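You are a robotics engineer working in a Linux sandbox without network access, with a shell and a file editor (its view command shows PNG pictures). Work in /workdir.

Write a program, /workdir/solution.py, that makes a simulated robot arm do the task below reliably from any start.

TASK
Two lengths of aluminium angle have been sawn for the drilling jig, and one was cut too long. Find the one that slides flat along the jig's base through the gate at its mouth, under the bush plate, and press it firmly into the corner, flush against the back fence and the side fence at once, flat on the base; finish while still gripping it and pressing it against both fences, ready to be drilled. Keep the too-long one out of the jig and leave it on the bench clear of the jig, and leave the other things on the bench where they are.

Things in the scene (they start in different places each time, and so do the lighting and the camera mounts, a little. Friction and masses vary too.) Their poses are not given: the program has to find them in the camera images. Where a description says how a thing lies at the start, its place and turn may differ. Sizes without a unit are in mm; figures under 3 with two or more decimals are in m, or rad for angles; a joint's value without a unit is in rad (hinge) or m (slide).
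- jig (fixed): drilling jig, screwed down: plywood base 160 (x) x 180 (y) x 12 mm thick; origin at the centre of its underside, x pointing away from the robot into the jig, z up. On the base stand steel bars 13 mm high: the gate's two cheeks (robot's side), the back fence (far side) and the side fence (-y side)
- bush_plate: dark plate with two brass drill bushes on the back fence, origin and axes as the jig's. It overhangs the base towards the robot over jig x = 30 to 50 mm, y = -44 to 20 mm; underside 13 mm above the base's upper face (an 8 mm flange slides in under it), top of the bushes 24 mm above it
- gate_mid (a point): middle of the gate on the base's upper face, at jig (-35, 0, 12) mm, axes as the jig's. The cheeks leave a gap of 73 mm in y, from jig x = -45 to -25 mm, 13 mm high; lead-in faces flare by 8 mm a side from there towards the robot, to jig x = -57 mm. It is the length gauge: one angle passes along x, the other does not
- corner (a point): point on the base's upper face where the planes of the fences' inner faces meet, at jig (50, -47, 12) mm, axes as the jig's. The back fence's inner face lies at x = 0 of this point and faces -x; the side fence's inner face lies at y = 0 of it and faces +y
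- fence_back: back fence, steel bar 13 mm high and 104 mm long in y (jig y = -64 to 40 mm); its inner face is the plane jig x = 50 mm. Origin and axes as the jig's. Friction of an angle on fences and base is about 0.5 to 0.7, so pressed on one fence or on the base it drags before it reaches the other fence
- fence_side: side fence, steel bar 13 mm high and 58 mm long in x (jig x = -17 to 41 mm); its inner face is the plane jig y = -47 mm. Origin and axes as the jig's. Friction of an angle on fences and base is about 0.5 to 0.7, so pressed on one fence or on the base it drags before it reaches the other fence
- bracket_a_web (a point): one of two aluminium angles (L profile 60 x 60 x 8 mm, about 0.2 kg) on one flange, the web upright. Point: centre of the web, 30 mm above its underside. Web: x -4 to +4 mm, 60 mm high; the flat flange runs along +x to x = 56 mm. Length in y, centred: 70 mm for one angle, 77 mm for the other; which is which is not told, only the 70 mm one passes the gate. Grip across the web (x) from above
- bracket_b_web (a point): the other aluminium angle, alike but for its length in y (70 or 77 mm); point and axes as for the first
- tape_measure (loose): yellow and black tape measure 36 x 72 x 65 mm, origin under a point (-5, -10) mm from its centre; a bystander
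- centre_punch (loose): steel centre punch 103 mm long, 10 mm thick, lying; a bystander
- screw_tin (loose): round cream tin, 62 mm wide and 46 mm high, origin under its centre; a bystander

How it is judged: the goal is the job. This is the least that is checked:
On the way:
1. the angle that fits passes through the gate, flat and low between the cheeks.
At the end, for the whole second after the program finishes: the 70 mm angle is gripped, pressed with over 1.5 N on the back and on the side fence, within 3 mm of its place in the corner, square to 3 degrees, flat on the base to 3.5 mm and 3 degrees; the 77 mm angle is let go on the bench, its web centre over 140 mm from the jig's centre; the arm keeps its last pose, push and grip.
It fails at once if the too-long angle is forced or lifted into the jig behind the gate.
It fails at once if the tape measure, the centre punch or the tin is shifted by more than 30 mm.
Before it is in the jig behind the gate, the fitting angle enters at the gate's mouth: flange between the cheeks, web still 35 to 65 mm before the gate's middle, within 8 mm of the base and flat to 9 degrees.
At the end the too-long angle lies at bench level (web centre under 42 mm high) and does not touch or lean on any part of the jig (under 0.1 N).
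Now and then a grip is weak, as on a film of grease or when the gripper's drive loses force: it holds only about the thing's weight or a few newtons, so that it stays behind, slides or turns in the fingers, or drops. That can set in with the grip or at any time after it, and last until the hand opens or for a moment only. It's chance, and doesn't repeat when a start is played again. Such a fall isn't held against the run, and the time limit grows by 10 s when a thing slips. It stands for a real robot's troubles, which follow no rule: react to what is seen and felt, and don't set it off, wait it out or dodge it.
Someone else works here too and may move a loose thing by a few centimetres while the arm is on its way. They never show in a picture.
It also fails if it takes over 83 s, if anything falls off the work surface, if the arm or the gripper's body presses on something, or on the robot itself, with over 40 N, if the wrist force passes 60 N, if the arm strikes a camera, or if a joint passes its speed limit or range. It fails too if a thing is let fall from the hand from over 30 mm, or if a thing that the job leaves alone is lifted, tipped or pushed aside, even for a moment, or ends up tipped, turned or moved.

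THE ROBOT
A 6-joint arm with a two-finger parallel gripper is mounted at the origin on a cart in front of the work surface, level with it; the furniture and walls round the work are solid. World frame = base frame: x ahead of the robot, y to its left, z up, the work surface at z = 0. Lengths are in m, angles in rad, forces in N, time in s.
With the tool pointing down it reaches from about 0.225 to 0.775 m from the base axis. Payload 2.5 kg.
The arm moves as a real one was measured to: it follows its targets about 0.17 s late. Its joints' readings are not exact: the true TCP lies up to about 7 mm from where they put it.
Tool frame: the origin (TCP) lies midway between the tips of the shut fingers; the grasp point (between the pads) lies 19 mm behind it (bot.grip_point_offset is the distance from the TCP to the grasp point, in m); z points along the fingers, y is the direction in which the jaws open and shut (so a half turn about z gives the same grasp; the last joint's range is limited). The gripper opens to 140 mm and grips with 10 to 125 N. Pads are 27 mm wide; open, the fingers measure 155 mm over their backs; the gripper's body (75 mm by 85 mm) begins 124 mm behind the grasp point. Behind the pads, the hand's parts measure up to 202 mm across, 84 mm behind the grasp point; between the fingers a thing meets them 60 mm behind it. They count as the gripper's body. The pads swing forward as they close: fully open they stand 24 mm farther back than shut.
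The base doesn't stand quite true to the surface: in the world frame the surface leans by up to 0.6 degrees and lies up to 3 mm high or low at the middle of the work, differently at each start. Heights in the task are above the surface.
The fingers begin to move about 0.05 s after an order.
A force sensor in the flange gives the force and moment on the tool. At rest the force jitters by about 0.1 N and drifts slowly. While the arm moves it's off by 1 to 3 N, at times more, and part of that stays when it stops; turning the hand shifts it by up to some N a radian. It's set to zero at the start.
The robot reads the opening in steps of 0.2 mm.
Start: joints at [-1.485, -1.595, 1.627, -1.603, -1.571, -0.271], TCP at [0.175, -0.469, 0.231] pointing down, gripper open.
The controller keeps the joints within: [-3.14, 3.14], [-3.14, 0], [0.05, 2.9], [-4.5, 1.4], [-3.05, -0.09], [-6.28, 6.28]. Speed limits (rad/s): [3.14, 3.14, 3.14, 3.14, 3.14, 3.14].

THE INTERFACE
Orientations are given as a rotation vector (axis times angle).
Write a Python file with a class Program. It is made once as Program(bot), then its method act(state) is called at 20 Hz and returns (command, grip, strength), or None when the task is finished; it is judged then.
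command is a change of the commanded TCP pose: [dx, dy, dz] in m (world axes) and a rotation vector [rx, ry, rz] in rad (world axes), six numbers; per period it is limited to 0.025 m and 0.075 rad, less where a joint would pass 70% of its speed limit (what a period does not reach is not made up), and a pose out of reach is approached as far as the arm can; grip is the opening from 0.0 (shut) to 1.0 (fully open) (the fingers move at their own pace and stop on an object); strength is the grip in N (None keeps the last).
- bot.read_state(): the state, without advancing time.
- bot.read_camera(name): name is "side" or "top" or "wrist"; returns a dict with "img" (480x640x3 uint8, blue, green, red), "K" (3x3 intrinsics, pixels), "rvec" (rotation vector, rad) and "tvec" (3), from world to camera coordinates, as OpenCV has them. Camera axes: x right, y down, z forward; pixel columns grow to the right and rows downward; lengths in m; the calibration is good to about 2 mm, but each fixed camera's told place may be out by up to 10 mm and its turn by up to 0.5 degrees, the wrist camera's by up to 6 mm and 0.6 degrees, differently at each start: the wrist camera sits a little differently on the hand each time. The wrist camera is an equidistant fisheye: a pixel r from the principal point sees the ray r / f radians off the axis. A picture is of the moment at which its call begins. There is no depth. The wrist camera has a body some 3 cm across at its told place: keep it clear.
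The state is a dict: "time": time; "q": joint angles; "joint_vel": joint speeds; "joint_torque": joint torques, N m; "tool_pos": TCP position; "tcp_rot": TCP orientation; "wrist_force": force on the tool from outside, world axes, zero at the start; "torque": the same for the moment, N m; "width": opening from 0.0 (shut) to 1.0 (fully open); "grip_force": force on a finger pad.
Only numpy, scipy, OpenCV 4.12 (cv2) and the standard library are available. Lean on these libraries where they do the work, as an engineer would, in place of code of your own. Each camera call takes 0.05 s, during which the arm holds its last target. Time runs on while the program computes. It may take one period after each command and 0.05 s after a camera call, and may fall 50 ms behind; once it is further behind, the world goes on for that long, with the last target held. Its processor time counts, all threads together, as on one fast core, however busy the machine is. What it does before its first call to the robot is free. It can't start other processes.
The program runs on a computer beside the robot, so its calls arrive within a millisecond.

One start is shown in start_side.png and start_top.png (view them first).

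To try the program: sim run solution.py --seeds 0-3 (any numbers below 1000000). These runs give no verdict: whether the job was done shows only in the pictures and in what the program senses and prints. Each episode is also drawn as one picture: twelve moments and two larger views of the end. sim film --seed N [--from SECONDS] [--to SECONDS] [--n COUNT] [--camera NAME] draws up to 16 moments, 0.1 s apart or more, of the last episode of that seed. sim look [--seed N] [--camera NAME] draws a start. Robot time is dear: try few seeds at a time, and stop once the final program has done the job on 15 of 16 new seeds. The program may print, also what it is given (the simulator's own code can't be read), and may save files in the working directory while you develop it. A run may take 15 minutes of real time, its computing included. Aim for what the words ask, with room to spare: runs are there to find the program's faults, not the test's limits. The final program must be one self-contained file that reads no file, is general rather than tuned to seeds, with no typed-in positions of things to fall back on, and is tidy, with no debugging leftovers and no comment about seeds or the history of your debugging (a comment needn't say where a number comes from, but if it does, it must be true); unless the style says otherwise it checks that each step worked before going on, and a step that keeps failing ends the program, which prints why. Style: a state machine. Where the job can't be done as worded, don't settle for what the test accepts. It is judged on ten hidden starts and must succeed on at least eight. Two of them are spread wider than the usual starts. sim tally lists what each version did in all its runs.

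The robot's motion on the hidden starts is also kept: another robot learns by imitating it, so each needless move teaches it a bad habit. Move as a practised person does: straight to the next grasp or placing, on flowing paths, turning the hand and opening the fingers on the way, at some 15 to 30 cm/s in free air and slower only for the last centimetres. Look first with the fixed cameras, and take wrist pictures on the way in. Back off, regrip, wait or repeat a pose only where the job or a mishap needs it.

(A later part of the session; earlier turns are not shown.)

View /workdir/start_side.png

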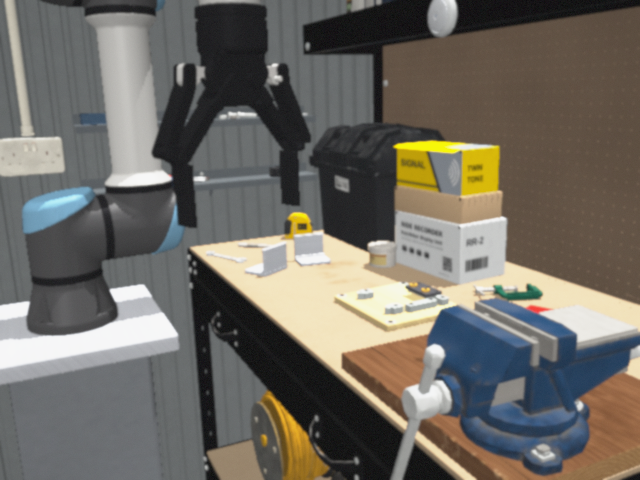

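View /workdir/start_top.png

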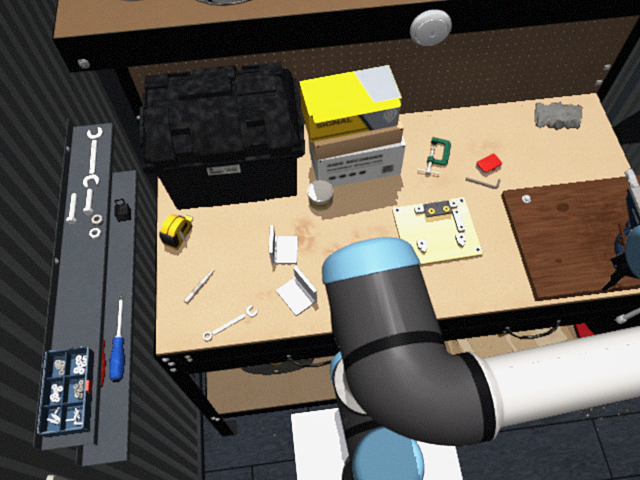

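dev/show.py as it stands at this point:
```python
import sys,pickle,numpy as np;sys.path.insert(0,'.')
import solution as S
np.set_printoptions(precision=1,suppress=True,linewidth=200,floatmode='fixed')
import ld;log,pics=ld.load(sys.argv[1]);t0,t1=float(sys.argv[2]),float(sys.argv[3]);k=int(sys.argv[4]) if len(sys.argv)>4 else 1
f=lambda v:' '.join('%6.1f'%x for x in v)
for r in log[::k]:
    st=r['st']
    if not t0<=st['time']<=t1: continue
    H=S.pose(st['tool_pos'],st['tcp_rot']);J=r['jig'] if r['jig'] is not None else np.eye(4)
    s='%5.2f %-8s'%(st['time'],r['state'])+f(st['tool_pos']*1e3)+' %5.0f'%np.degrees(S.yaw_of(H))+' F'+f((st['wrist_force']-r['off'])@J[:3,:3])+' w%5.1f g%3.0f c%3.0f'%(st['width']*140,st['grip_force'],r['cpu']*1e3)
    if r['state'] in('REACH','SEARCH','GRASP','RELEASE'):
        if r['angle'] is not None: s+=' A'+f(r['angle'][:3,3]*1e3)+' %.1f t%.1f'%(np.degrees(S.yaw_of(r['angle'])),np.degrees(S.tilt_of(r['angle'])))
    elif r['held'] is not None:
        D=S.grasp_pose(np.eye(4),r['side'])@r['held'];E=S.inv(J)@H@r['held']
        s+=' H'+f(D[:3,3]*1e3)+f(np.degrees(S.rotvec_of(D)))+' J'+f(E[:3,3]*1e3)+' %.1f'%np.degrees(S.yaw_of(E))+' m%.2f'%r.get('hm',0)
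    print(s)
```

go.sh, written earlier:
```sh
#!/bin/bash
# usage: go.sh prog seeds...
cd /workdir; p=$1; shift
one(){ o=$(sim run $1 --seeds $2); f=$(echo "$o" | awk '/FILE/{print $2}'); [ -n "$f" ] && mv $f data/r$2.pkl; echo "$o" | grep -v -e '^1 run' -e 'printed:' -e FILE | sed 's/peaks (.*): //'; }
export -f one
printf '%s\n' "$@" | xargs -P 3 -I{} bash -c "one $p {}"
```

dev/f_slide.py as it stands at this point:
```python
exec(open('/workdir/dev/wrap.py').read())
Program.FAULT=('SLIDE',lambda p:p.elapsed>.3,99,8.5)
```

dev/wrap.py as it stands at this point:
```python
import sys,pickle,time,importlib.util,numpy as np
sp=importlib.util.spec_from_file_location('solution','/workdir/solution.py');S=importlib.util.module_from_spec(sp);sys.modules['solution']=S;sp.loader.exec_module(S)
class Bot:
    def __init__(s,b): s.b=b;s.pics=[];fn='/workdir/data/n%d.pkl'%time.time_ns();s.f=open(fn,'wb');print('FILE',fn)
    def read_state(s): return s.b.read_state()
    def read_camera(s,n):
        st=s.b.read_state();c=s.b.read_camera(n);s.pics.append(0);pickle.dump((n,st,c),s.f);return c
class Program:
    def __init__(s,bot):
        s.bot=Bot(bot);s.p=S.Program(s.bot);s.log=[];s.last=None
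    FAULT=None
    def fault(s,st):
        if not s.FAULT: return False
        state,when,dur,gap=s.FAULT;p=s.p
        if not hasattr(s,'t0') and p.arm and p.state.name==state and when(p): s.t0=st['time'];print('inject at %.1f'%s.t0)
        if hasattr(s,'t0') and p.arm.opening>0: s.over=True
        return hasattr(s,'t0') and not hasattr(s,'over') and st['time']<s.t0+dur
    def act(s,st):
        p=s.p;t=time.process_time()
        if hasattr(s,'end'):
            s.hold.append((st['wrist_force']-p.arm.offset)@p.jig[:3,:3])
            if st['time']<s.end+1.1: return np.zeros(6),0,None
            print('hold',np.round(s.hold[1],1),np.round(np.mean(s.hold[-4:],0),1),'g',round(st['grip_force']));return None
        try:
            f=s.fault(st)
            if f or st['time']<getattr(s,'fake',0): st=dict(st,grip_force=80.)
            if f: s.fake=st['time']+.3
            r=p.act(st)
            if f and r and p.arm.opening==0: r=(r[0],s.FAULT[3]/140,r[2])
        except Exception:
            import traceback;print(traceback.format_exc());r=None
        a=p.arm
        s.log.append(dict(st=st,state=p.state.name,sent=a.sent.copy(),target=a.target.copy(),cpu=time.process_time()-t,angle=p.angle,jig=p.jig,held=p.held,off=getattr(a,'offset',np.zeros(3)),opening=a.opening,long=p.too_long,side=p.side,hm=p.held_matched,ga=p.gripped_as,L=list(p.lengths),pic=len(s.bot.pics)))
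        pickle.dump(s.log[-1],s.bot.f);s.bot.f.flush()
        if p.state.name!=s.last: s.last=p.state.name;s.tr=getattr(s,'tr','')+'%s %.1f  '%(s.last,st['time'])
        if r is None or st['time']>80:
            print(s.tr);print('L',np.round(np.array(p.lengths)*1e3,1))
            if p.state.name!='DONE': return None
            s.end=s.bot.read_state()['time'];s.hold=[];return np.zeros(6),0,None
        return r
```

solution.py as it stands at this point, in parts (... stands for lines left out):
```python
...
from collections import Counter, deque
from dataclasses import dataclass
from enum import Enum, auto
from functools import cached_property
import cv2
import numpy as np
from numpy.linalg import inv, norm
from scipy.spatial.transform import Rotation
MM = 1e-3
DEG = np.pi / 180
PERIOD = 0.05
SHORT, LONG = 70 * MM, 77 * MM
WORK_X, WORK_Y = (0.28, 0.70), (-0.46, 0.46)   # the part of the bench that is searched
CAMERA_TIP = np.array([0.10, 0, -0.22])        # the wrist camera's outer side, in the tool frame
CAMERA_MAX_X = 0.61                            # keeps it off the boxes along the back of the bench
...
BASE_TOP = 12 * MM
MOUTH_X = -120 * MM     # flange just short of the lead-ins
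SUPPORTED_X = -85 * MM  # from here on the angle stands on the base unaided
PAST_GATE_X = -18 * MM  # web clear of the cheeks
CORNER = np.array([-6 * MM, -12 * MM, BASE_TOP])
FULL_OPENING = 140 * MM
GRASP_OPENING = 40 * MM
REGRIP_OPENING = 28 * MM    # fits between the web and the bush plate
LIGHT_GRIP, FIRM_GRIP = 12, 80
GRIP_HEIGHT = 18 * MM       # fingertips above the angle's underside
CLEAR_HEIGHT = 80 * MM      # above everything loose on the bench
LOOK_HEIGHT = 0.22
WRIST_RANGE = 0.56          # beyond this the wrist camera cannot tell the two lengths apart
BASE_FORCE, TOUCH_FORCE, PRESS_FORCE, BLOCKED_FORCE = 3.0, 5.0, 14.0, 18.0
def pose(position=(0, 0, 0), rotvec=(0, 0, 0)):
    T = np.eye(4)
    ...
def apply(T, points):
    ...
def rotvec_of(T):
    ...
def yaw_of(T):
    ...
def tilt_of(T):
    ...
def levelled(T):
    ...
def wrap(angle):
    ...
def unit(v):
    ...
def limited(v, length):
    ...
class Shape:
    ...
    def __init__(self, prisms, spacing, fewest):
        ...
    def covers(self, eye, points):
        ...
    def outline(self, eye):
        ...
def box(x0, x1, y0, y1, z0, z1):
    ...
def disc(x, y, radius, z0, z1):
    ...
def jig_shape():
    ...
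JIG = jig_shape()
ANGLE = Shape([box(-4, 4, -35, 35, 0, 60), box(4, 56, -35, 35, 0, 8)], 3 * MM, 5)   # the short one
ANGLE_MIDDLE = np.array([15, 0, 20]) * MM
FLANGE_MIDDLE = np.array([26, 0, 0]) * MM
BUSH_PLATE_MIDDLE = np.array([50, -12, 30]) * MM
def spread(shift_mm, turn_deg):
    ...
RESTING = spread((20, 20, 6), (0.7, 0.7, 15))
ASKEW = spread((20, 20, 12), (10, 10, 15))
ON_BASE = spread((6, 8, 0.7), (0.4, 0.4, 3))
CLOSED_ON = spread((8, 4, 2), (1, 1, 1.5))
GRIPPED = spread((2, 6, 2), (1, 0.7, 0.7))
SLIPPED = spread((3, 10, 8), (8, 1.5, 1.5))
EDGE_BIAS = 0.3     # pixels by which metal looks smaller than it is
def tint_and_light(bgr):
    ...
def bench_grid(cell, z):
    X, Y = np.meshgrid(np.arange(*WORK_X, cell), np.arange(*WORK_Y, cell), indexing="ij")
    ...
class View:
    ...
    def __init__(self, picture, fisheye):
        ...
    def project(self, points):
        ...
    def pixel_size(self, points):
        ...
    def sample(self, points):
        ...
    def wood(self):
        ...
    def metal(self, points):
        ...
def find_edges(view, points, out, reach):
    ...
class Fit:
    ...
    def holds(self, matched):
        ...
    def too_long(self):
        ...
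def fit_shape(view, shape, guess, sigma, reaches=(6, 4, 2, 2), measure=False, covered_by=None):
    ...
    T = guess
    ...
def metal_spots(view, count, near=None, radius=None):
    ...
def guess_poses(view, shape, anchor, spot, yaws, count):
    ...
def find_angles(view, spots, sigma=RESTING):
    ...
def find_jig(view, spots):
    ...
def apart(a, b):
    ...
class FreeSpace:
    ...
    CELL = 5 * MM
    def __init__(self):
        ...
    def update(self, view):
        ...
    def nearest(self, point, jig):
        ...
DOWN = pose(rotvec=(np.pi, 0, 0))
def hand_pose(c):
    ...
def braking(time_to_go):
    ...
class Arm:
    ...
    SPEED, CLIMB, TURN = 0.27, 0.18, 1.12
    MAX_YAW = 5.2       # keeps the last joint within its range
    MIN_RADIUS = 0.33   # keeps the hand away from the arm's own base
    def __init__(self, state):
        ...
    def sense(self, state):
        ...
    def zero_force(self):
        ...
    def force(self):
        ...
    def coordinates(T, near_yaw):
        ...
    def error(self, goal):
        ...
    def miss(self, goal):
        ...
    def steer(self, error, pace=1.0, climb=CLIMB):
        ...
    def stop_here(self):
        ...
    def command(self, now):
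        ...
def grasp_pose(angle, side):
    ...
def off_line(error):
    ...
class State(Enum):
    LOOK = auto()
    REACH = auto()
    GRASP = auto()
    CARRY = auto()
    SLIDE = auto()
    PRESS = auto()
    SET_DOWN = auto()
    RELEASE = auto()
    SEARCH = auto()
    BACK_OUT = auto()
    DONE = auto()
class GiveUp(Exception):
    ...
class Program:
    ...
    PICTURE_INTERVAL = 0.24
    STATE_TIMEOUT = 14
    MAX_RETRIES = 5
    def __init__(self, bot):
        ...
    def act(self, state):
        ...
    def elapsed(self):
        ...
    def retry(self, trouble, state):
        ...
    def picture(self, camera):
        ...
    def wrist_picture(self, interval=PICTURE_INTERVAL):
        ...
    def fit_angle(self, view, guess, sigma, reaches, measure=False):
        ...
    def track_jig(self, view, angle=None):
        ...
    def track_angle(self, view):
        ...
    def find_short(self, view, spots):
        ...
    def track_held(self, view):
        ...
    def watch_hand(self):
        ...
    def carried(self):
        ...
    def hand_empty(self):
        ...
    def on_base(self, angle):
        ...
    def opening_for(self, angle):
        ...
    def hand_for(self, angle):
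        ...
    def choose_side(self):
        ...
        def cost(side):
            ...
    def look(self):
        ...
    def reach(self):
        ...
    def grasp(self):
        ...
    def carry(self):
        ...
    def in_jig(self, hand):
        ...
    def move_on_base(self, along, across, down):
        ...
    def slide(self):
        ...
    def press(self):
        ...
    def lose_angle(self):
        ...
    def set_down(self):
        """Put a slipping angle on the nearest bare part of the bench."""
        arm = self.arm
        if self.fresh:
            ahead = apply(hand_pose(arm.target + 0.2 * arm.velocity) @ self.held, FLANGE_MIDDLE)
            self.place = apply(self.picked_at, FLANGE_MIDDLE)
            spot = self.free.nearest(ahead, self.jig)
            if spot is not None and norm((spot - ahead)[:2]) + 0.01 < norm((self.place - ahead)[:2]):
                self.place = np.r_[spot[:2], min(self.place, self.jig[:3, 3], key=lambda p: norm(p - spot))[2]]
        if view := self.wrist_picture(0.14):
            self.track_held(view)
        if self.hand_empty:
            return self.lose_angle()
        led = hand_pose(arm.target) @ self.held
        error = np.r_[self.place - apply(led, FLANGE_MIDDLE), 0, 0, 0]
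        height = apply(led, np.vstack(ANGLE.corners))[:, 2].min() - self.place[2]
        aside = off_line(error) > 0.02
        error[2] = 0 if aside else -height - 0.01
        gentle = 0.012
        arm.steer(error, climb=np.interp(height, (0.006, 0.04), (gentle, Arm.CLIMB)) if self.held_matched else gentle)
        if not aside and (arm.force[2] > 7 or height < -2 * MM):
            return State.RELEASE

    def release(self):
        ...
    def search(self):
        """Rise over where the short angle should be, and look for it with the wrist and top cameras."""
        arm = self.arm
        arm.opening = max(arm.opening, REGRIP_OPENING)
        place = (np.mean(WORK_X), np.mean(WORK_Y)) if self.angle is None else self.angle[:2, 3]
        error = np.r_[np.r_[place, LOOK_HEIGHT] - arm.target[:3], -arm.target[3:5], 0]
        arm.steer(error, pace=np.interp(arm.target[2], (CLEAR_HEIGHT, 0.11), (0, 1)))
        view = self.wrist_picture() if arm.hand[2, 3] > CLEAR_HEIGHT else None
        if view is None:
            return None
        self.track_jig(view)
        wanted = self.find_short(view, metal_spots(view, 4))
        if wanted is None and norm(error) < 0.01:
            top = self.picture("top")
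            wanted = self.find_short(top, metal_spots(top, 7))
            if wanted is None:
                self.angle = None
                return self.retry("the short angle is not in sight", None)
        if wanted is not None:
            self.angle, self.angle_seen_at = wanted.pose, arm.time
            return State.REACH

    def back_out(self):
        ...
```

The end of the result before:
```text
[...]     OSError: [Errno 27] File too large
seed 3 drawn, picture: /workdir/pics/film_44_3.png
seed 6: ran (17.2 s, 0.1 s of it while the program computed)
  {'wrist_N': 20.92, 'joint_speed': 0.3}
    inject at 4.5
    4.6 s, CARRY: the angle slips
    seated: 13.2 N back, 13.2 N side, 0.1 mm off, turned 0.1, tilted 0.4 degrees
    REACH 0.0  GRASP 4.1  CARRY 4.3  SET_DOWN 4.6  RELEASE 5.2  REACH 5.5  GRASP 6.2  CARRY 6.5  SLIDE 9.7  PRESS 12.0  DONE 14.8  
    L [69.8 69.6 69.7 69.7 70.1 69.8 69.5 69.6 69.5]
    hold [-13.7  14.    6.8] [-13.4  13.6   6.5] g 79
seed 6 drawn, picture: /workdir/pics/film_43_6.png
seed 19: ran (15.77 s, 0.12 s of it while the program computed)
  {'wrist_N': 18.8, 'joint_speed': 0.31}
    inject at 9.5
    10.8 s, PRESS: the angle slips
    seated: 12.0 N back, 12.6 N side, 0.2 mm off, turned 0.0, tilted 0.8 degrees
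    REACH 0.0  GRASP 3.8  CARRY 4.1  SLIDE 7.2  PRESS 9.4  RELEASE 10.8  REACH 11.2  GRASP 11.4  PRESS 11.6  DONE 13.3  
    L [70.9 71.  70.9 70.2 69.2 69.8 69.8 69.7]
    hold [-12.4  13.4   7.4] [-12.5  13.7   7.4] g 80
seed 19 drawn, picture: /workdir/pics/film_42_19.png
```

```bash
cd /workdir; wc -l solution.py; python3 dev/show.py 3 5 16 3 | cut -c1-170; python3 - <<'E'
w=open('dev/wrap.py').read()
w=w.replace("pickle.dump((n,st,c),s.f);return c","pickle.dump((n,st,c),open(s.d+'/p%03d'%len(s.pics),'wb'));return c")
w=w.replace("fn='/workdir/data/n%d.pkl'%time.time_ns();s.f=open(fn,'wb');print('FILE',fn)","s.d='/workdir/data/n%d'%time.time_ns();import os;os.mkdir(s.d);s.f=open(s.d+'/log','wb');print('FILE',s.d)")
open('dev/wrap.py','w').write(w)
open('dev/ld.py','w').write('''import pickle,glob
def load(k):
    f=open(f'/workdir/data/r{k}/log','rb');log=[]
    while True:
        try: log.append(pickle.load(f))
        except Exception: break
    return log,[pickle.load(open(p,'rb')) for p in sorted(glob.glob(f'/workdir/data/r{k}/p*'))]
''')
g=open('dev/go.sh').read().replace("mv $f data/r$2.pkl","{ rm -rf data/r$2; mv $f data/r$2; }")
open('dev/go.sh','w').write(g)
E
df -h /workdir | tail -1
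```

View /workdir/pics/film_44_3.png

```text
956 solution.py
 5.07 CARRY    470.6  -80.2  108.8   -71 F   1.1   -0.9    0.5 w  5.5 g 79 c  1 H   1.3    0.6   -2.3  -0.4   -0.8   -0.0 J -87.3  141.1   80.1 16.4 m0.62
 5.27 CARRY    460.6 -132.6  108.8   -78 F   0.4    0.9   -0.4 w  5.5 g 80 c  1 H   1.3    0.6   -2.4  -0.4   -0.8   -0.0 J -98.9   89.2   81.1 10.3 m0.61
 5.47 SET_DOWN 451.7 -180.4  108.0   -83 F  -0.2    0.3    1.6 w  9.1 g 80 c  1 H  -0.1    0.3   -4.9  -0.6    0.7   -0.1 J-110.7   41.3   78.0 4.8 m0.65
 5.67 SET_DOWN 435.1 -212.3  107.1   -84 F   0.0    0.2    2.8 w  9.1 g 80 c 27 H  -0.1    0.3   -4.9  -0.6    0.7   -0.1 J-128.5   10.0   77.3 3.3 m0.00
 5.92 SET_DOWN 412.0 -235.8  106.0   -85 F  -1.5    0.0    1.8 w  9.1 g 80 c  1 H  -0.1    0.3   -4.9  -0.6    0.7   -0.1 J-152.5  -12.5   76.5 3.1 m0.00
 6.12 SET_DOWN 405.5 -241.6  103.8   -85 F  -0.6   -0.0    2.3 w  9.1 g 80 c 28 H  -0.1    0.3   -4.9  -0.6    0.7   -0.1 J-159.2  -18.1   74.3 3.1 m0.00
 6.37 SET_DOWN 404.3 -242.6  100.8   -85 F  -0.5    0.1    2.1 w  9.1 g 80 c  1 H  -0.1    0.3   -4.9  -0.6    0.7   -0.1 J-160.5  -19.1   71.3 3.1 m0.00
 6.57 SET_DOWN 404.2 -242.7   98.4   -85 F  -0.5    0.4    2.8 w  9.1 g 80 c 33 H  -0.1    0.3   -4.9  -0.6    0.7   -0.1 J-160.6  -19.1   69.0 3.1 m0.00
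 6.82 SET_DOWN 404.2 -242.7   95.3   -85 F  -0.6   -0.1    2.5 w  9.1 g 80 c  1 H  -0.1    0.3   -4.9  -0.6    0.7   -0.1 J-160.7  -19.1   65.9 3.1 m0.00
 7.02 SET_DOWN 404.2 -242.7   93.0   -85 F  -0.6   -0.1    2.6 w  9.1 g 80 c 25 H  -0.1    0.3   -4.9  -0.6    0.7   -0.1 J-160.7  -19.1   63.6 3.1 m0.00
 7.27 SET_DOWN 404.2 -242.7   89.9   -85 F  -0.4    0.0    2.2 w  9.1 g 80 c  1 H  -0.1    0.3   -4.9  -0.6    0.7   -0.1 J-160.7  -19.1   60.5 3.1 m0.00
 7.47 SET_DOWN 404.2 -242.7   87.6   -85 F  -0.6    0.2    2.1 w  9.1 g 80 c 27 H  -0.1    0.3   -4.9  -0.6    0.7   -0.1 J-160.7  -19.1   58.2 3.1 m0.00
 7.72 SET_DOWN 404.2 -242.7   84.5   -85 F  -0.8   -0.2    2.2 w  9.1 g 80 c  1 H  -0.1    0.3   -4.9  -0.6    0.7   -0.1 J-160.8  -19.1   55.1 3.1 m0.00
 7.92 SET_DOWN 404.2 -242.7   82.2   -85 F  -0.7   -0.2    2.3 w  9.1 g 80 c 27 H  -0.1    0.3   -4.9  -0.6    0.7   -0.1 J-160.8  -19.1   52.8 3.1 m0.00
 8.17 SET_DOWN 404.2 -242.7   79.1   -85 F  -0.6    0.0    1.9 w  9.1 g 80 c  1 H  -0.1    0.3   -4.9  -0.6    0.7   -0.1 J-160.8  -19.1   49.7 3.1 m0.00
 8.37 SET_DOWN 404.2 -242.7   76.8   -85 F  -0.7   -0.3    2.4 w  9.1 g 80 c 27 H  -0.1    0.3   -4.9  -0.6    0.7   -0.1 J-160.9  -19.1   47.4 3.1 m0.00
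 8.62 SET_DOWN 404.2 -242.7   73.7   -85 F  -0.8    0.4    1.9 w  9.1 g 80 c  1 H  -0.1    0.3   -4.9  -0.6    0.7   -0.1 J-160.9  -19.1   44.3 3.1 m0.00
 8.82 SET_DOWN 404.2 -242.7   71.4   -85 F  -0.4    0.1    2.0 w  9.1 g 80 c 27 H  -0.1    0.3   -4.9  -0.6    0.7   -0.1 J-160.9  -19.1   42.0 3.1 m0.00
 9.07 SET_DOWN 404.2 -242.7   68.3   -85 F  -0.4    0.5    2.1 w  9.1 g 80 c  1 H  -0.1    0.3   -4.9  -0.6    0.7   -0.1 J-161.0  -19.1   38.9 3.1 m0.00
 9.27 SET_DOWN 404.2 -242.7   66.0   -85 F  -0.9    0.0    2.4 w  9.1 g 80 c 29 H  -0.1    0.3   -4.9  -0.6    0.7   -0.1 J-161.0  -19.1   36.6 3.1 m0.00
 9.52 SET_DOWN 404.2 -242.6   62.9   -85 F  -0.6    0.0    2.2 w  9.1 g 80 c  1 H  -0.1    0.3   -4.9  -0.6    0.7   -0.1 J-161.1  -19.1   33.5 3.1 m0.00
 9.72 SET_DOWN 404.2 -242.7   60.6   -85 F  -0.4   -0.1    2.6 w  9.1 g 80 c 28 H  -0.1    0.3   -4.9  -0.6    0.7   -0.1 J-161.1  -19.1   31.2 3.1 m0.00
 9.92 RELEASE  404.7 -242.9   59.3   -85 F  -3.0    5.0   21.9 w  9.1 g 80 c  1 A 404.2 -242.5   36.6 5.2 t0.9
10.07 RELEASE  404.6 -242.9   59.5   -85 F  -2.2    3.4   15.1 w  9.1 g 80 c  1 A 404.2 -242.5   36.6 5.2 t0.9
10.22 REACH    404.3 -242.8   59.0   -85 F  -0.5   -0.2    2.2 w 39.5 g 80 c 58 A 389.8 -224.8    2.3 -167.9 t1.6
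10.42 REACH    403.9 -242.4   62.7   -85 F  -1.0   -0.7    1.1 w 40.0 g  0 c  2 A 389.8 -224.8    2.3 -167.9 t1.6
10.62 REACH    398.4 -236.2   76.6   -82 F  -0.7   -1.3    1.3 w 40.0 g  0 c  1 A 389.7 -224.4    2.8 -168.1 t1.0
10.82 REACH    391.1 -227.8   81.7   -79 F  -0.6    0.5    3.2 w 40.0 g  0 c  1 A 389.8 -224.4    3.2 -168.1 t1.0
10.97 REACH    389.3 -225.7   67.9   -78 F  -0.6    0.2    2.4 w 40.0 g  0 c 20 A 389.7 -224.5    3.3 -168.2 t1.0
11.17 REACH    388.6 -225.0   44.2   -78 F  -0.7    0.3    1.6 w 40.0 g  0 c  1 A 389.7 -224.5    3.3 -168.2 t1.0
11.37 REACH    388.3 -224.7   28.7   -78 F  -0.4    0.4    2.8 w 40.0 g  0 c  1 A 389.6 -224.4    3.1 -168.2 t1.1
11.57 GRASP    388.1 -224.7   22.5   -78 F  -1.0    0.3    2.1 w 40.0 g  0 c  2 A 389.5 -224.5    3.1 -168.2 t1.1
11.72 GRASP    388.1 -224.7   21.4   -78 F  -0.7    0.4    2.1 w 17.6 g  0 c  1 A 389.5 -224.5    3.1 -168.2 t1.1
11.92 CARRY    388.4 -225.0   21.6   -78 F   0.6   -0.0    1.6 w  5.6 g 79 c  1 H  -1.3    0.1    0.1  -0.4    0.7   -0.1 J-173.8   -0.4   -1.1 -170.3 m0.52
12.07 CARRY    387.9 -224.5   29.2   -78 F  -0.1   -0.3   -3.2 w  5.6 g 78 c 15 H  -1.3    0.4    0.6  -0.3    0.7   -0.0 J-174.1   -0.3    6.8 -170.3 m0.51
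12.27 CARRY    388.2 -224.6   55.0   -78 F  -0.2    0.5    1.2 w  5.6 g 78 c  1 H  -1.3    0.4    0.6  -0.3    0.7   -0.0 J-173.3   -0.7   32.6 -170.2 m0.51
12.47 CARRY    390.1 -224.8   81.8   -75 F  -0.3   -0.2   -0.6 w  5.6 g 78 c  1 H  -1.3    0.2    0.3  -0.4    0.7   -0.1 J-171.2   -1.0   59.2 -167.6 m0.45
12.67 CARRY    394.0 -224.6   98.2   -66 F  -0.2    0.4    0.4 w  5.6 g 78 c  1 H  -1.4    0.2    0.3  -0.4    0.8   -0.1 J-167.0   -1.0   75.3 -158.4 m0.41
12.82 CARRY    396.7 -224.3  103.1   -58 F  -0.3   -0.0   -0.6 w  5.6 g 78 c 15 H  -1.3    0.2    0.3  -0.4    0.6   -0.1 J-164.4   -0.8   80.1 -149.9 m0.43
13.02 CARRY    400.6 -224.1  105.2   -45 F  -0.1    0.2    0.3 w  5.6 g 78 c  1 H  -1.3    0.2    0.3  -0.4    0.6   -0.1 J-160.5   -0.4   82.2 -137.5 m0.43
13.22 CARRY    404.8 -223.9  105.5   -32 F  -0.7   -0.3    0.1 w  5.6 g 78 c  1 H  -1.4    0.2    0.4  -0.3    0.6   -0.1 J-156.4   -0.1   82.2 -124.6 m0.41
13.42 CARRY    409.0 -223.7  105.7   -19 F  -0.1   -0.0    0.2 w  5.6 g 78 c  1 H  -1.4    0.2    0.4  -0.4    0.6   -0.0 J-152.2    0.5   82.5 -111.3 m0.44
13.57 CARRY    411.9 -223.5  105.5   -10 F  -0.7    0.2   -0.9 w  5.6 g 78 c 16 H  -1.4    0.2    0.3  -0.4    0.6   -0.0 J-149.2    0.8   82.3 -101.9 m0.47
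13.77 CARRY    415.8 -223.3  105.3     3 F  -0.4   -0.5    0.9 w  5.6 g 78 c  1 H  -1.4    0.2    0.3  -0.4    0.6   -0.0 J-145.6    0.9   82.2 -89.4 m0.47
13.97 CARRY    419.8 -223.1  105.3    16 F  -0.2    0.2   -0.4 w  5.6 g 78 c  1 H  -1.4    0.2    0.4  -0.4    0.6    0.0 J-141.5    1.2   82.2 -76.5 m0.47
14.17 CARRY    423.9 -222.9  105.1    29 F   0.1   -0.1   -0.0 w  5.6 g 78 c  1 H  -1.3    0.2    0.2  -0.4    0.7    0.0 J-137.5    1.4   82.3 -63.2 m0.48
14.32 CARRY    426.7 -222.9  105.0    38 F   0.4   -0.4    0.2 w  5.6 g 78 c 13 H  -1.4    0.2    0.3  -0.3    0.7    0.1 J-134.7    2.0   82.0 -53.8 m0.53
14.52 CARRY    430.5 -222.8  104.8    51 F  -0.2   -0.2    0.1 w  5.6 g 78 c  1 H  -1.4    0.2    0.3  -0.3    0.7    0.1 J-131.2    1.7   81.8 -41.3 m0.53
14.72 CARRY    434.4 -222.9  101.0    64 F  -0.6   -0.1    0.6 w  5.6 g 78 c  1 H  -1.4    0.2    0.3  -0.2    0.7   -0.0 J-127.4    1.8   78.1 -28.5 m0.53
14.92 CARRY    438.1 -223.1   89.9    77 F  -0.0   -0.7   -0.9 w  5.6 g 78 c  1 H  -1.4    0.2   -0.1  -0.2    0.8   -0.1 J-124.1    1.5   66.5 -15.9 m0.52
15.07 CARRY    440.4 -223.5   79.7    84 F   0.3   -0.4   -0.0 w  5.6 g 78 c 15 H  -1.4    0.2   -0.1  -0.3    0.7   -0.2 J-122.1    1.0   56.8 -8.5 m0.53
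15.27 CARRY    442.2 -223.9   62.6    90 F  -0.0   -0.2   -0.5 w  5.6 g 78 c  1 H  -1.4    0.2   -0.1  -0.3    0.7   -0.2 J-120.6    0.4   39.6 -2.7 m0.53
/dev/vda        252G  3.2G   78G   4% /
```

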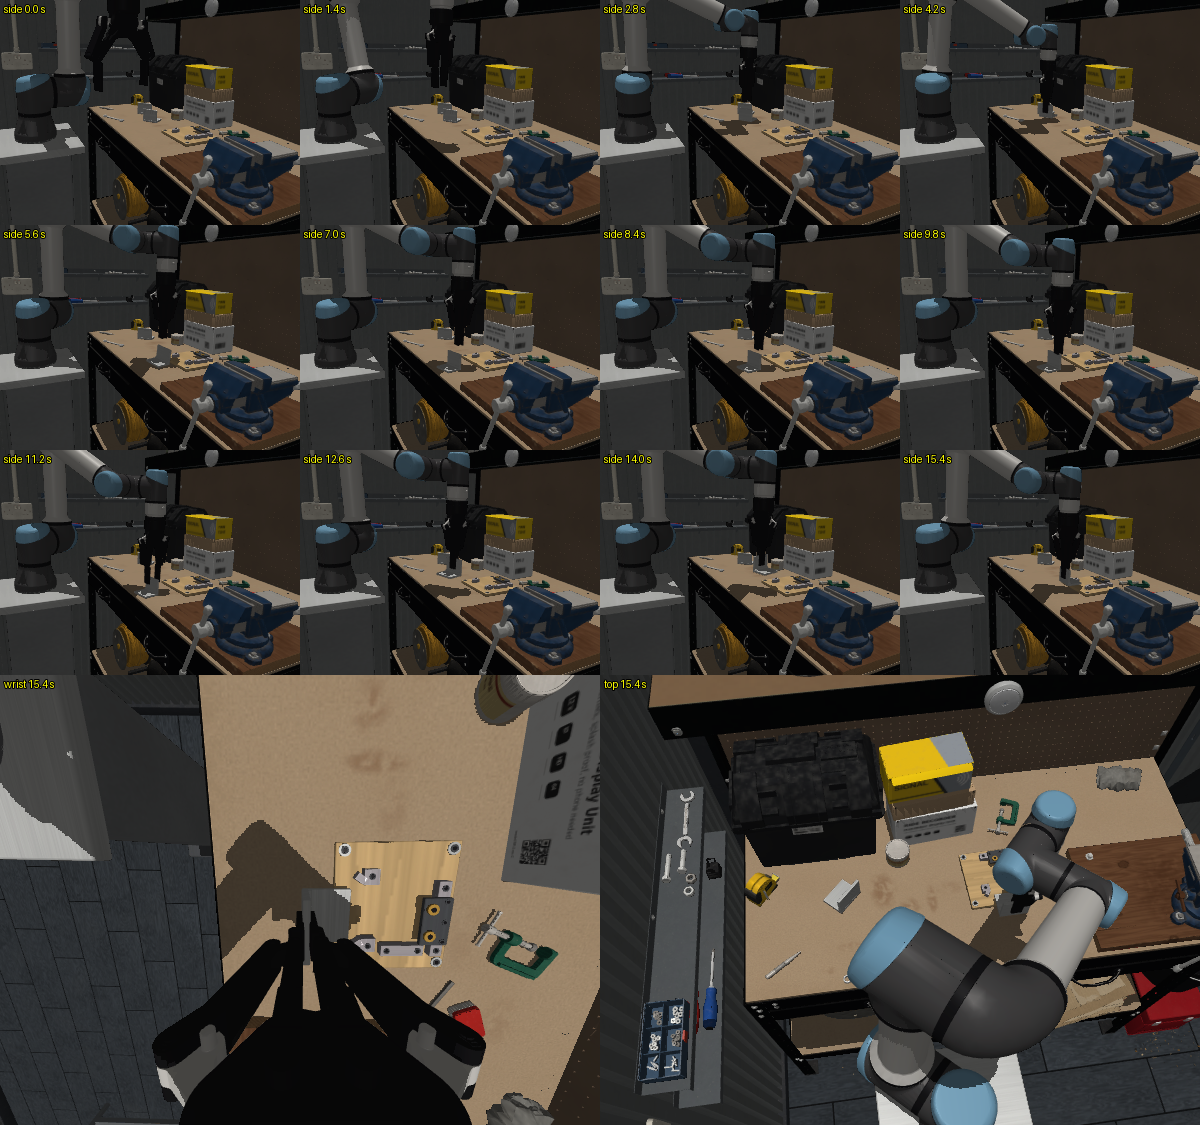

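```bash
cd /workdir; python3 - <<'E'
s=open('solution.py').read()
def R(a,b,n=1):
    global s
    assert s.count(a)==n,(a,s.count(a))
    s=s.replace(a,b)
R("""        if view := self.wrist_picture(0.14):
            self.track_held(view)
        if self.hand_empty:
            return self.lose_angle()
""","""            self.unseen = 0
        if view := self.wrist_picture(0.14):
            self.track_held(view)
            self.unseen = 0 if self.held_matched else self.unseen + 1
        if self.hand_empty or self.unseen > 3:
            return self.lose_angle()
""")
R("""        error[2] = 0 if aside else -height - 0.01
        gentle = 0.012
        arm.steer(error, climb=np.interp(height, (0.006, 0.04), (gentle, Arm.CLIMB)) if self.held_matched else gentle)
""","""        error[2] = -height - 0.01 if self.held_matched and not aside else 0
        arm.steer(error, climb=np.interp(height, (0.006, 0.04), (0.012, Arm.CLIMB)))
""")
R("""        arm.opening = max(arm.opening, REGRIP_OPENING)
""","")
open('solution.py','w').write(s)
E
sed -n '490,960p' solution.py; (dev/go.sh dev/f_mouth.py 10 & dev/go.sh dev/f_slide.py 12 & dev/go.sh dev/f_blip.py 13; wait)
```

```text
    """How far a sideways error and a turn together put the corners of an angle out."""
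    return norm(error[:2]) + 0.06 * norm(error[3:])


# ---------------------------------------------------------------- the state machine

class State(Enum):
    LOOK = auto()
    REACH = auto()
    GRASP = auto()
    CARRY = auto()
    SLIDE = auto()
    PRESS = auto()
    SET_DOWN = auto()
    RELEASE = auto()
    SEARCH = auto()
    BACK_OUT = auto()
    DONE = auto()


class GiveUp(Exception):
    """A step keeps failing."""


class Program:
    """Each state is a method that runs once a period and returns the next state, or None to stay."""
    PICTURE_INTERVAL = 0.24
    STATE_TIMEOUT = 14
    MAX_RETRIES = 5

    def __init__(self, bot):
        cv2.setNumThreads(1)
        self.bot = bot
        self.arm = None
        self.state, self.entered_at, self.fresh = State.LOOK, 0, True
        self.retries = Counter()
        self.pictured_at = -np.inf
        self.free = FreeSpace()
        self.jig = None             # the jig's pose
        self.jig_seen_at = -np.inf
        self.angle = None           # the wanted angle's pose while it is not held
        self.angle_seen_at = -np.inf
        self.lengths = []           # its length, as measured in wrist pictures
        self.too_long = None        # the other angle's pose
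        self.disturbed = False      # the angle has slipped or fallen, so it may not lie flat
        self.entered = False        # it has gone in by the gate's mouth
        self.side = 1               # which end of the angle the camera is at
        self.jaw_offset = 0         # where the wrist camera sees the middle between the fingers, in tool y
        self.held = None            # the angle's pose in the hand
        self.gripped_as = None      # and that pose when the fingers closed
        self.held_matched = 0       # how well it was seen in the last picture
        self.picked_at = None       # where it stood when it was gripped
        self.clear = False          # it has been lifted clear of its neighbours

    def act(self, state):
        self.arm = self.arm or Arm(state)
        self.arm.sense(state)
        try:
            while following := getattr(self, self.state.name.lower())():
                self.state, self.entered_at, self.fresh = following, self.arm.time, True
                if following is State.DONE:
                    return None
            self.fresh = False
            if self.elapsed > self.STATE_TIMEOUT:
                raise GiveUp("it does not come to an end")
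        except GiveUp as why:
            print(f"giving up in {self.state.name}: {why}")
            return None
        command = self.arm.command(self.bot.read_state()["time"])
        return command, self.arm.opening / FULL_OPENING, self.arm.strength

    @property
    def elapsed(self):
        return self.arm.time - self.entered_at

    def retry(self, trouble, state):
        print(f"{self.arm.time:.1f} s, {self.state.name}: {trouble}")
        self.retries[trouble] += 1
        if self.retries[trouble] > self.MAX_RETRIES:
            raise GiveUp(f"{trouble}, time after time")
        return state

    # ------------------------------------------------------------ seeing

    def picture(self, camera):
        return View(self.bot.read_camera(camera), fisheye=camera == "wrist")

    def wrist_picture(self, interval=PICTURE_INTERVAL):
        """A wrist picture if one is due, else None."""
        if self.arm.time - self.pictured_at < interval:
            return None
        self.pictured_at = self.arm.time
        return self.picture("wrist")

    def fit_angle(self, view, guess, sigma, reaches, measure=False):
        return fit_shape(view, ANGLE, guess, sigma, reaches, measure, None if self.jig is None else (JIG, self.jig))

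    def track_jig(self, view, angle=None):
        """Refine the jig's pose, or look for it if it is not where it was thought to be."""
        if self.jig is None:
            self.jig = find_jig(view, metal_spots(view, 4))
            return
        recent = self.arm.time - self.jig_seen_at < 1
        fit = fit_shape(view, JIG, levelled(self.jig), RESTING, (4, 2, 2) if recent else (14, 8, 4, 2, 2),
                        covered_by=None if angle is None else (ANGLE, angle))
        if fit.matched > 0.45:
            self.jig, self.jig_seen_at = fit.pose, self.arm.time
        elif fit.matched < 0.25 and not recent:
            found = find_jig(view, metal_spots(view, 1, apply(self.jig, BUSH_PLATE_MIDDLE), 0.07))
            self.jig = self.jig if found is None else found

    def track_angle(self, view):
        """Follow the wanted angle where it stands, and find it again if it has been moved."""
        if norm(view.eye - self.angle[:3, 3]) > WRIST_RANGE:
            return
        reaches = (10, 5, 3, 2, 2)
        if self.entered and self.on_base(self.angle):
            fit = self.fit_angle(view, self.angle, ON_BASE, reaches)
        else:
            fit = self.fit_angle(view, levelled(self.angle), RESTING, reaches, measure=not self.disturbed)
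        if self.disturbed:
            askew = self.fit_angle(view, self.angle, ASKEW, reaches)
            fit = askew if askew.matched > 1.2 * fit.matched else fit
        if not fit.holds(0.22 if self.arm.time - self.angle_seen_at < 0.6 else 0.6):
            fit = self.find_short(view, metal_spots(view, 2, self.angle[:3, 3], 0.14))
            if fit is None:
                return
        self.angle, self.angle_seen_at = fit.pose, self.arm.time
        if fit.length is not None:
            self.lengths.append(fit.length)

    def find_short(self, view, spots):
        """The short angle, if it is at one of the spots; a long one is noted."""
        if view.fisheye:
            spots = [spot for spot in spots if norm(spot - view.eye) < WRIST_RANGE]
        fits = sorted(find_angles(view, spots, ASKEW if self.disturbed else RESTING)[:2], key=lambda f: f.length)
        if len(fits) == 2 and fits[1].length - fits[0].length > (LONG - SHORT) / 2:
            self.too_long = fits[1].pose
            return fits[0]
        for fit in fits:
            if fit.too_long:
                self.too_long = fit.pose
        return next((fit for fit in fits if not fit.too_long), None)

    def track_held(self, view):
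        """Measure the angle in the hand. Returns whether it has slipped since it was gripped."""
        gripped = self.arm.hand @ self.gripped_as
        fit = self.fit_angle(view, gripped, GRIPPED, (8, 4, 2))
        if not fit.holds(max(0.2, 0.8 * self.held_matched)):
            guesses = [self.carried] + [gripped @ pose((0, 0, -z * MM)) for z in (10, 22, 34)]
            moved = max((self.fit_angle(view, guess, SLIPPED, (10, 6, 3, 2)) for guess in guesses),
                        key=lambda f: f.matched - f.bare)
            fit = moved if moved.matched - moved.bare > fit.matched - fit.bare + 0.08 else fit
        self.held_matched = fit.matched if fit.holds(0.2) else 0
        if not self.held_matched:
            return fit.bare > 0.1
        self.held = inv(self.arm.hand) @ fit.pose
        slip = inv(self.gripped_as) @ self.held
        return norm(slip[:3, 3]) > 3.5 * MM or norm(rotvec_of(slip)) > 3 * DEG

    def watch_hand(self):
        """Take a wrist picture when due, for the held angle and the jig. Returns whether the grip fails."""
        view = self.wrist_picture()
        slipped = view is not None and self.track_held(view)
        if view is not None:
            self.track_jig(view, self.carried)
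        return slipped or self.arm.grip_force < 0.4 * FIRM_GRIP

    @property
    def carried(self):
        return self.arm.hand @ self.held

    @property
    def hand_empty(self):
        return self.arm.width < 3 * MM

    def on_base(self, angle):
        """Whether an angle stands squarely on the jig's base, in the gate or behind it."""
        if self.jig is None:
            return False
        place = inv(self.jig) @ angle
        x, y, z = place[:3, 3]
        return (SUPPORTED_X - 5 * MM < x < 10 * MM and abs(y) < 25 * MM and z < BASE_TOP + 7 * MM
                and norm(rotvec_of(place)) < 12 * DEG)

    def opening_for(self, angle):
        return REGRIP_OPENING if self.on_base(angle) else GRASP_OPENING

    def hand_for(self, angle):
        """The hand pose that brings the held angle to a pose; upright, unless the angle hangs askew."""
        goal = angle @ inv(self.held)
        if tilt_of(goal @ DOWN) < 2.5 * DEG:
            goal = levelled(goal) @ DOWN
            goal[:3, 3] = angle[:3, 3] - goal[:3, :3] @ self.held[:3, 3]
        return goal

    def choose_side(self):
        """Of the two ways to grip, the one that is the smaller turn away and keeps the camera clear."""
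        arm = self.arm
        x, y = arm.target[:2]
        swing = np.arctan2(self.angle[1, 3], self.angle[0, 3]) - np.arctan2(y, x)

        def cost(side):
            goal = grasp_pose(self.angle, side)
            camera_x = apply(goal, CAMERA_TIP)[0]
            return abs(arm.error(goal)[5] - swing) + 200 * max(0, camera_x - CAMERA_MAX_X)
        self.side = min((1, -1), key=cost)

    # ------------------------------------------------------------ the job

    def look(self):
        """Find the jig and the short angle with the fixed cameras."""
        top = self.picture("top")
        spots = metal_spots(top, 8)
        self.free.update(top)
        self.jig = find_jig(top, spots[np.argsort(spots[:, 1])])
        if self.jig is not None:
            spots = [spot for spot in spots if norm(spot - self.jig[:3, 3]) > 0.1]
        wanted = self.find_short(top, spots)
        if wanted is None:      # the arm hides it from above
            side = self.picture("side")
            wanted = next((fit for fit in find_angles(side, metal_spots(side, 5))
                           if self.too_long is None or apart(fit.pose, self.too_long) > 0.09), None)
        if wanted is None:
            return self.retry("the short angle is not in sight", State.SEARCH)
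        self.angle = wanted.pose
        return State.REACH

    def reach(self):
        """Fly to the angle and come down round its web, following it with the wrist camera."""
        arm = self.arm
        if self.fresh:
            self.choose_side()
        if view := self.wrist_picture():
            was = self.angle
            self.track_angle(view)
            if abs(wrap(yaw_of(self.angle) - yaw_of(was))) > 30 * DEG:
                self.choose_side()
            if not self.disturbed:
                self.free.update(view)
            self.track_jig(view, self.angle)
        if len(self.lengths) >= 2 and np.median(self.lengths[-5:]) > (SHORT + LONG) / 2:
            self.too_long, self.angle, self.lengths = self.angle, None, []
            return self.retry("this angle is the long one", State.SEARCH)

        goal = grasp_pose(self.angle if tilt_of(self.angle) > 3 * DEG else levelled(self.angle), self.side)
        goal = goal @ pose((0, -self.jaw_offset, 0))
        error = arm.error(goal)
        aside, height = off_line(error), -error[2]
        lift = min(np.interp(aside, (0.006, 0.018, 0.04, 0.45), (0, 0.066, 0.07, LOOK_HEIGHT)), max(height, 0.07))
        if arm.time - self.angle_seen_at > 0.8 or not self.lengths:     # no coming down blind
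            lift = max(lift, 0.12)
            if aside < 0.005 and arm.time - max(self.angle_seen_at, self.entered_at) > 2:
                return self.retry("the angle is not where it was", State.SEARCH)
        error[2] += lift
        arm.steer(error, pace=1 if aside < 0.02 else np.interp(height, (0.04, 0.06), (0, 1)))
        arm.opening = self.opening_for(self.angle)
        if arm.hand[2, 3] > goal[2, 3] + CLEAR_HEIGHT:
            arm.zero_force()
        elif arm.force[2] > BLOCKED_FORCE:
            arm.stop_here()
            return self.retry("the fingers came down on something", State.SEARCH)
        if lift == 0 and arm.miss(goal) < 3 * MM:
            return State.GRASP

    def grasp(self):
        """Close lightly on the web, giving way if it cannot move; tighten; see how it sits in the hand."""
        arm = self.arm
        if self.fresh:
            arm.opening, arm.strength = 0, LIGHT_GRIP
        self.held = inv(arm.hand) @ self.angle
        arm.wanted[:3] = 0.6 * MM * (arm.force - limited(arm.force, 6))
        if self.hand_empty:
            return self.retry("the fingers closed on nothing", State.SEARCH)
        if arm.width < 10 * MM and norm(arm.force) < 10:
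            arm.strength = FIRM_GRIP
        if arm.grip_force < 0.8 * FIRM_GRIP:
            return self.retry("the grip does not tighten", State.RELEASE) if self.elapsed > 1.5 else None
        fit = self.fit_angle(self.wrist_picture(0), self.angle, CLOSED_ON, (16, 10, 6, 3, 2))
        if not fit.holds(0.2):
            return self.retry("the angle is not seen in the hand", State.RELEASE)
        self.held = self.gripped_as = inv(arm.hand) @ fit.pose
        self.held_matched, self.picked_at = fit.matched, fit.pose
        self.jaw_offset = apply(self.held, np.array([0, 0, GRIP_HEIGHT]))[1]
        self.entered &= self.on_base(fit.pose)
        if not self.entered:
            return State.BACK_OUT if self.on_base(fit.pose) else State.CARRY
        return State.PRESS if norm((self.in_jig(arm.hand) - CORNER)[:2]) < 4 * MM else State.SLIDE

    def carry(self):
        """Lift the angle clear, turn it on the way, and bring it down just above the gate's mouth."""
        arm = self.arm
        if self.jig is None:
            raise GiveUp("the jig has not been found")
        slipping = self.watch_hand()
        if self.hand_empty:
            return self.lose_angle()
        if slipping:
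            return self.retry("the angle slips", State.SET_DOWN)
        goal = self.hand_for(self.jig @ pose((MOUTH_X, 0, BASE_TOP + 2 * MM)))
        error = arm.error(goal)
        top = CLEAR_HEIGHT - BASE_TOP
        self.clear = error[2] + top < 0.02 or (self.clear and not self.fresh)
        lift = top
        if self.clear and arm.time - self.jig_seen_at < 1:
            lift = np.interp(off_line(error), (0.002, 0.012, 0.05), (0, top / 2, top))
        error[2] += lift
        arm.steer(error, pace=1 if self.clear else np.interp(error[2], (0.02, 0.05), (1, 0)))
        if arm.hand[2, 3] > goal[2, 3] + 4 * MM or lift > 0:
            arm.zero_force()
        elif arm.miss(goal) < 2.5 * MM or arm.force[2] > TOUCH_FORCE:
            return State.SLIDE

    def in_jig(self, hand):
        """Where a hand pose puts the held angle, in the jig's frame."""
        return (inv(self.jig) @ hand @ self.held)[:3, 3]

    def move_on_base(self, along, across, down):
        """Set the wanted velocity in the jig's axes, and keep the angle square to them."""
        self.arm.wanted[:3] = self.jig[:3, :3] @ (along, across, -down)
        turn = wrap(yaw_of(self.jig) - yaw_of(hand_pose(self.arm.target) @ self.held))
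        self.arm.wanted[5] = np.clip(2 * turn, -0.15, 0.15)

    def slide(self):
        """Land the angle on the base and slide it through the gate to just short of the corner."""
        arm = self.arm
        if self.fresh:
            self.landed, self.slipped, self.give = self.entered, False, 0
        self.slipped |= self.watch_hand()
        if self.hand_empty:
            return self.lose_angle()
        now, led = self.in_jig(arm.hand), self.in_jig(hand_pose(arm.target))
        force = arm.force @ self.jig[:3, :3]
        self.entered |= now[0] > SUPPORTED_X
        if self.slipped and self.entered:
            return self.retry("the angle slips", State.RELEASE)
        if max(-force[0], abs(force[1])) > BLOCKED_FORCE:
            return self.retry("the angle is stuck", State.BACK_OUT)
        if not self.landed and (force[2] > 0.7 * BASE_FORCE or self.slipped or led[2] < BASE_TOP - 7 * MM):
            self.landed = True
            arm.target[2], arm.velocity[2] = arm.hand[2, 3], 0
        down = 0.2 * MM * (BASE_FORCE - force[2]) if self.landed else 7 * MM

        self.give += 0.4 * MM * PERIOD * (force[1] - np.clip(force[1], -3, 3))  # yield to a cheek
        goal = CORNER[:2] + (-1.5 * MM, 1 * MM)
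        way = goal - led[:2]
        if led[0] < PAST_GATE_X:
            way[1] = self.give - led[1]
        along = min(0.08 if self.landed else 0.02, 3.5 * way[0])
        self.move_on_base(along, np.clip(4.5 * way[1], -0.04, 0.04), down)
        if self.landed and norm(goal - led[:2]) < 1.5 * MM:
            return State.PRESS

    def press(self):
        """Touch the side fence, run along it to the back fence, then press on both and check."""
        arm = self.arm
        if self.fresh:
            self.on_side = self.on_back = False
            self.firm_since = np.inf
        slipped = self.watch_hand()
        if self.hand_empty:
            return self.lose_angle()
        place = inv(self.jig) @ self.carried
        off = place[:3, 3] - CORNER
        if slipped or max(off[0], -off[1]) > 4 * MM:        # the hand has gone on without the angle
            return self.retry("the angle slips", State.RELEASE)
        force = arm.force @ self.jig[:3, :3] * (-1, 1, 1)
        self.on_side |= force[1] > 0.8 * TOUCH_FORCE
        self.on_back |= self.on_side and force[0] > 0.75 * PRESS_FORCE
        wanted = np.array([PRESS_FORCE if self.on_side else 2, PRESS_FORCE if self.on_back else TOUCH_FORCE, BASE_FORCE])
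        speed = (wanted - force) * (0.45 * MM, 0.5 * MM, 0.2 * MM)
        if not self.on_side:
            speed[1] = 4 * MM
        self.move_on_base(speed[0], -speed[1], speed[2])

        firm = self.on_back and np.abs(wanted - force)[:2].max() < 3
        self.firm_since = min(self.firm_since, arm.time) if firm else np.inf
        if self.pictured_at == arm.time and arm.time - self.firm_since > 0.15:
            turned = abs(yaw_of(place))
            if norm(off[:2]) > 3 * MM or off[2] > 3.5 * MM or turned > 2 * DEG or tilt_of(place) > 3 * DEG:
                return self.retry("the angle does not sit in the corner", State.RELEASE)
            print(f"seated: {force[0]:.1f} N back, {force[1]:.1f} N side, "
                  f"{norm(off[:2]) / MM:.1f} mm off, turned {turned / DEG:.1f}, tilted {tilt_of(place) / DEG:.1f} degrees")
            return State.DONE
        if self.elapsed > 6:
            return self.retry("the push does not build up", State.RELEASE)

    # ------------------------------------------------------------ mishaps

    def lose_angle(self):
        self.angle, self.disturbed = self.carried, True
        return self.retry("the angle is out of the hand", State.SEARCH)

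    def set_down(self):
        """Put a slipping angle on the nearest bare part of the bench."""
        arm = self.arm
        if self.fresh:
            ahead = apply(hand_pose(arm.target + 0.2 * arm.velocity) @ self.held, FLANGE_MIDDLE)
            self.place = apply(self.picked_at, FLANGE_MIDDLE)
            spot = self.free.nearest(ahead, self.jig)
            if spot is not None and norm((spot - ahead)[:2]) + 0.01 < norm((self.place - ahead)[:2]):
                self.place = np.r_[spot[:2], min(self.place, self.jig[:3, 3], key=lambda p: norm(p - spot))[2]]
            self.unseen = 0
        if view := self.wrist_picture(0.14):
            self.track_held(view)
            self.unseen = 0 if self.held_matched else self.unseen + 1
        if self.hand_empty or self.unseen > 3:
            return self.lose_angle()
        led = hand_pose(arm.target) @ self.held
        error = np.r_[self.place - apply(led, FLANGE_MIDDLE), 0, 0, 0]
        height = apply(led, np.vstack(ANGLE.corners))[:, 2].min() - self.place[2]
        aside = off_line(error) > 0.02
        error[2] = -height - 0.01 if self.held_matched and not aside else 0
        arm.steer(error, climb=np.interp(height, (0.006, 0.04), (0.012, Arm.CLIMB)))
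        if not aside and (arm.force[2] > 7 or height < -2 * MM):
            return State.RELEASE

    def release(self):
        """Let go of the angle where it stands, to grip it afresh."""
        arm = self.arm
        if self.fresh:
            arm.stop_here()
            self.angle, self.disturbed = self.carried, True
        if self.elapsed > 0.15:
            arm.opening = self.opening_for(self.angle)
        if arm.opening > 0 and arm.width > arm.opening - 2 * MM:
            self.angle_seen_at, self.pictured_at = arm.time, -np.inf
            return State.REACH

    def search(self):
        """Rise over where the short angle should be, and look for it with the wrist and top cameras."""
        arm = self.arm
        place = (np.mean(WORK_X), np.mean(WORK_Y)) if self.angle is None else self.angle[:2, 3]
        error = np.r_[np.r_[place, LOOK_HEIGHT] - arm.target[:3], -arm.target[3:5], 0]
        arm.steer(error, pace=np.interp(arm.target[2], (CLEAR_HEIGHT, 0.11), (0, 1)))
        view = self.wrist_picture() if arm.hand[2, 3] > CLEAR_HEIGHT else None
        if view is None:
            return None
        self.track_jig(view)
        wanted = self.find_short(view, metal_spots(view, 4))
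        if wanted is None and norm(error) < 0.01:
            top = self.picture("top")
            wanted = self.find_short(top, metal_spots(top, 7))
            if wanted is None:
                self.angle = None
                return self.retry("the short angle is not in sight", None)
        if wanted is not None:
            self.angle, self.angle_seen_at = wanted.pose, arm.time
            return State.REACH

    def back_out(self):
        """Draw the angle back to the mouth along the middle of the gate, to enter again."""
        arm = self.arm
        if self.fresh:
            arm.stop_here()
        self.watch_hand()
        if self.hand_empty:
            return self.lose_angle()
        led = self.in_jig(hand_pose(arm.target))
        way = (MOUTH_X, 0, BASE_TOP + 2 * MM) - led
        along = np.clip(3.5 * way[0], -0.06, 0.06) if abs(way[1]) < 3 * MM else 0
        self.move_on_base(along, np.clip(3 * way[1], -0.03, 0.03), -3 * way[2])
        if norm(arm.force) > 2 * BLOCKED_FORCE:
            raise GiveUp("the angle is jammed in the jig")
        if norm(way) < 2 * MM:
            self.entered = False
            return State.SLIDE
seed 12: ran (16.74 s, 0.14 s of it while the program computed)
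  {'wrist_N': 19.06, 'joint_speed': 0.53}
    inject at 7.8
    11.4 s, PRESS: the angle slips
    seated: 12.1 N back, 13.0 N side, 0.2 mm off, turned 0.1, tilted 0.7 degrees
    REACH 0.0  GRASP 4.2  CARRY 4.4  SLIDE 7.4  PRESS 9.8  RELEASE 11.4  REACH 11.8  GRASP 12.0  PRESS 12.3  DONE 14.3  
    L [70.6 69.9 69.9 69.9 69.6]
    hold [-12.7  13.4   7.1] [-12.8  13.6   7.1] g 81
seed 12 drawn, picture: /workdir/pics/film_46_12.png
seed 10: ran (16.47 s, 0.12 s of it while the program computed)
  {'wrist_N': 36.29, 'joint_speed': 0.5}
    inject at 6.1
    6.2 s, CARRY: the angle slips
    seated: 11.3 N back, 12.7 N side, 0.3 mm off, turned 0.2, tilted 0.7 degrees
    REACH 0.0  GRASP 3.7  CARRY 4.0  SET_DOWN 6.2  RELEASE 6.6  REACH 7.0  GRASP 7.5  CARRY 7.8  SLIDE 9.3  PRESS 11.6  DONE 14.0  
    L [69.9 70.2 70.5 70.1 70.  69.8 69.6 69.6]
    hold [-12.6  13.6   6.8] [-12.7  13.4   6.8] g 79
seed 10 drawn, picture: /workdir/pics/film_45_10.png
seed 13: ran (17.98 s, 0.13 s of it while the program computed)
  {'wrist_N': 20.73, 'joint_speed': 0.36}; upsets: ['bracket_b was moved 32 mm at 2.3 s']
    inject at 5.3
    5.6 s, CARRY: the angle is out of the hand
    seated: 12.6 N back, 13.4 N side, 0.3 mm off, turned 0.1, tilted 0.8 degrees
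    REACH 0.0  GRASP 3.9  CARRY 4.2  SEARCH 5.6  REACH 6.7  GRASP 8.3  CARRY 8.5  SLIDE 10.5  PRESS 12.9  DONE 15.5  
    L [69.9 69.7 70.1 70.  69.9 69.9]
    hold [-13.4  13.7   6.9] [-10.3   2.5   4.6] g 80
seed 13 drawn, picture: /workdir/pics/film_47_13.png
```

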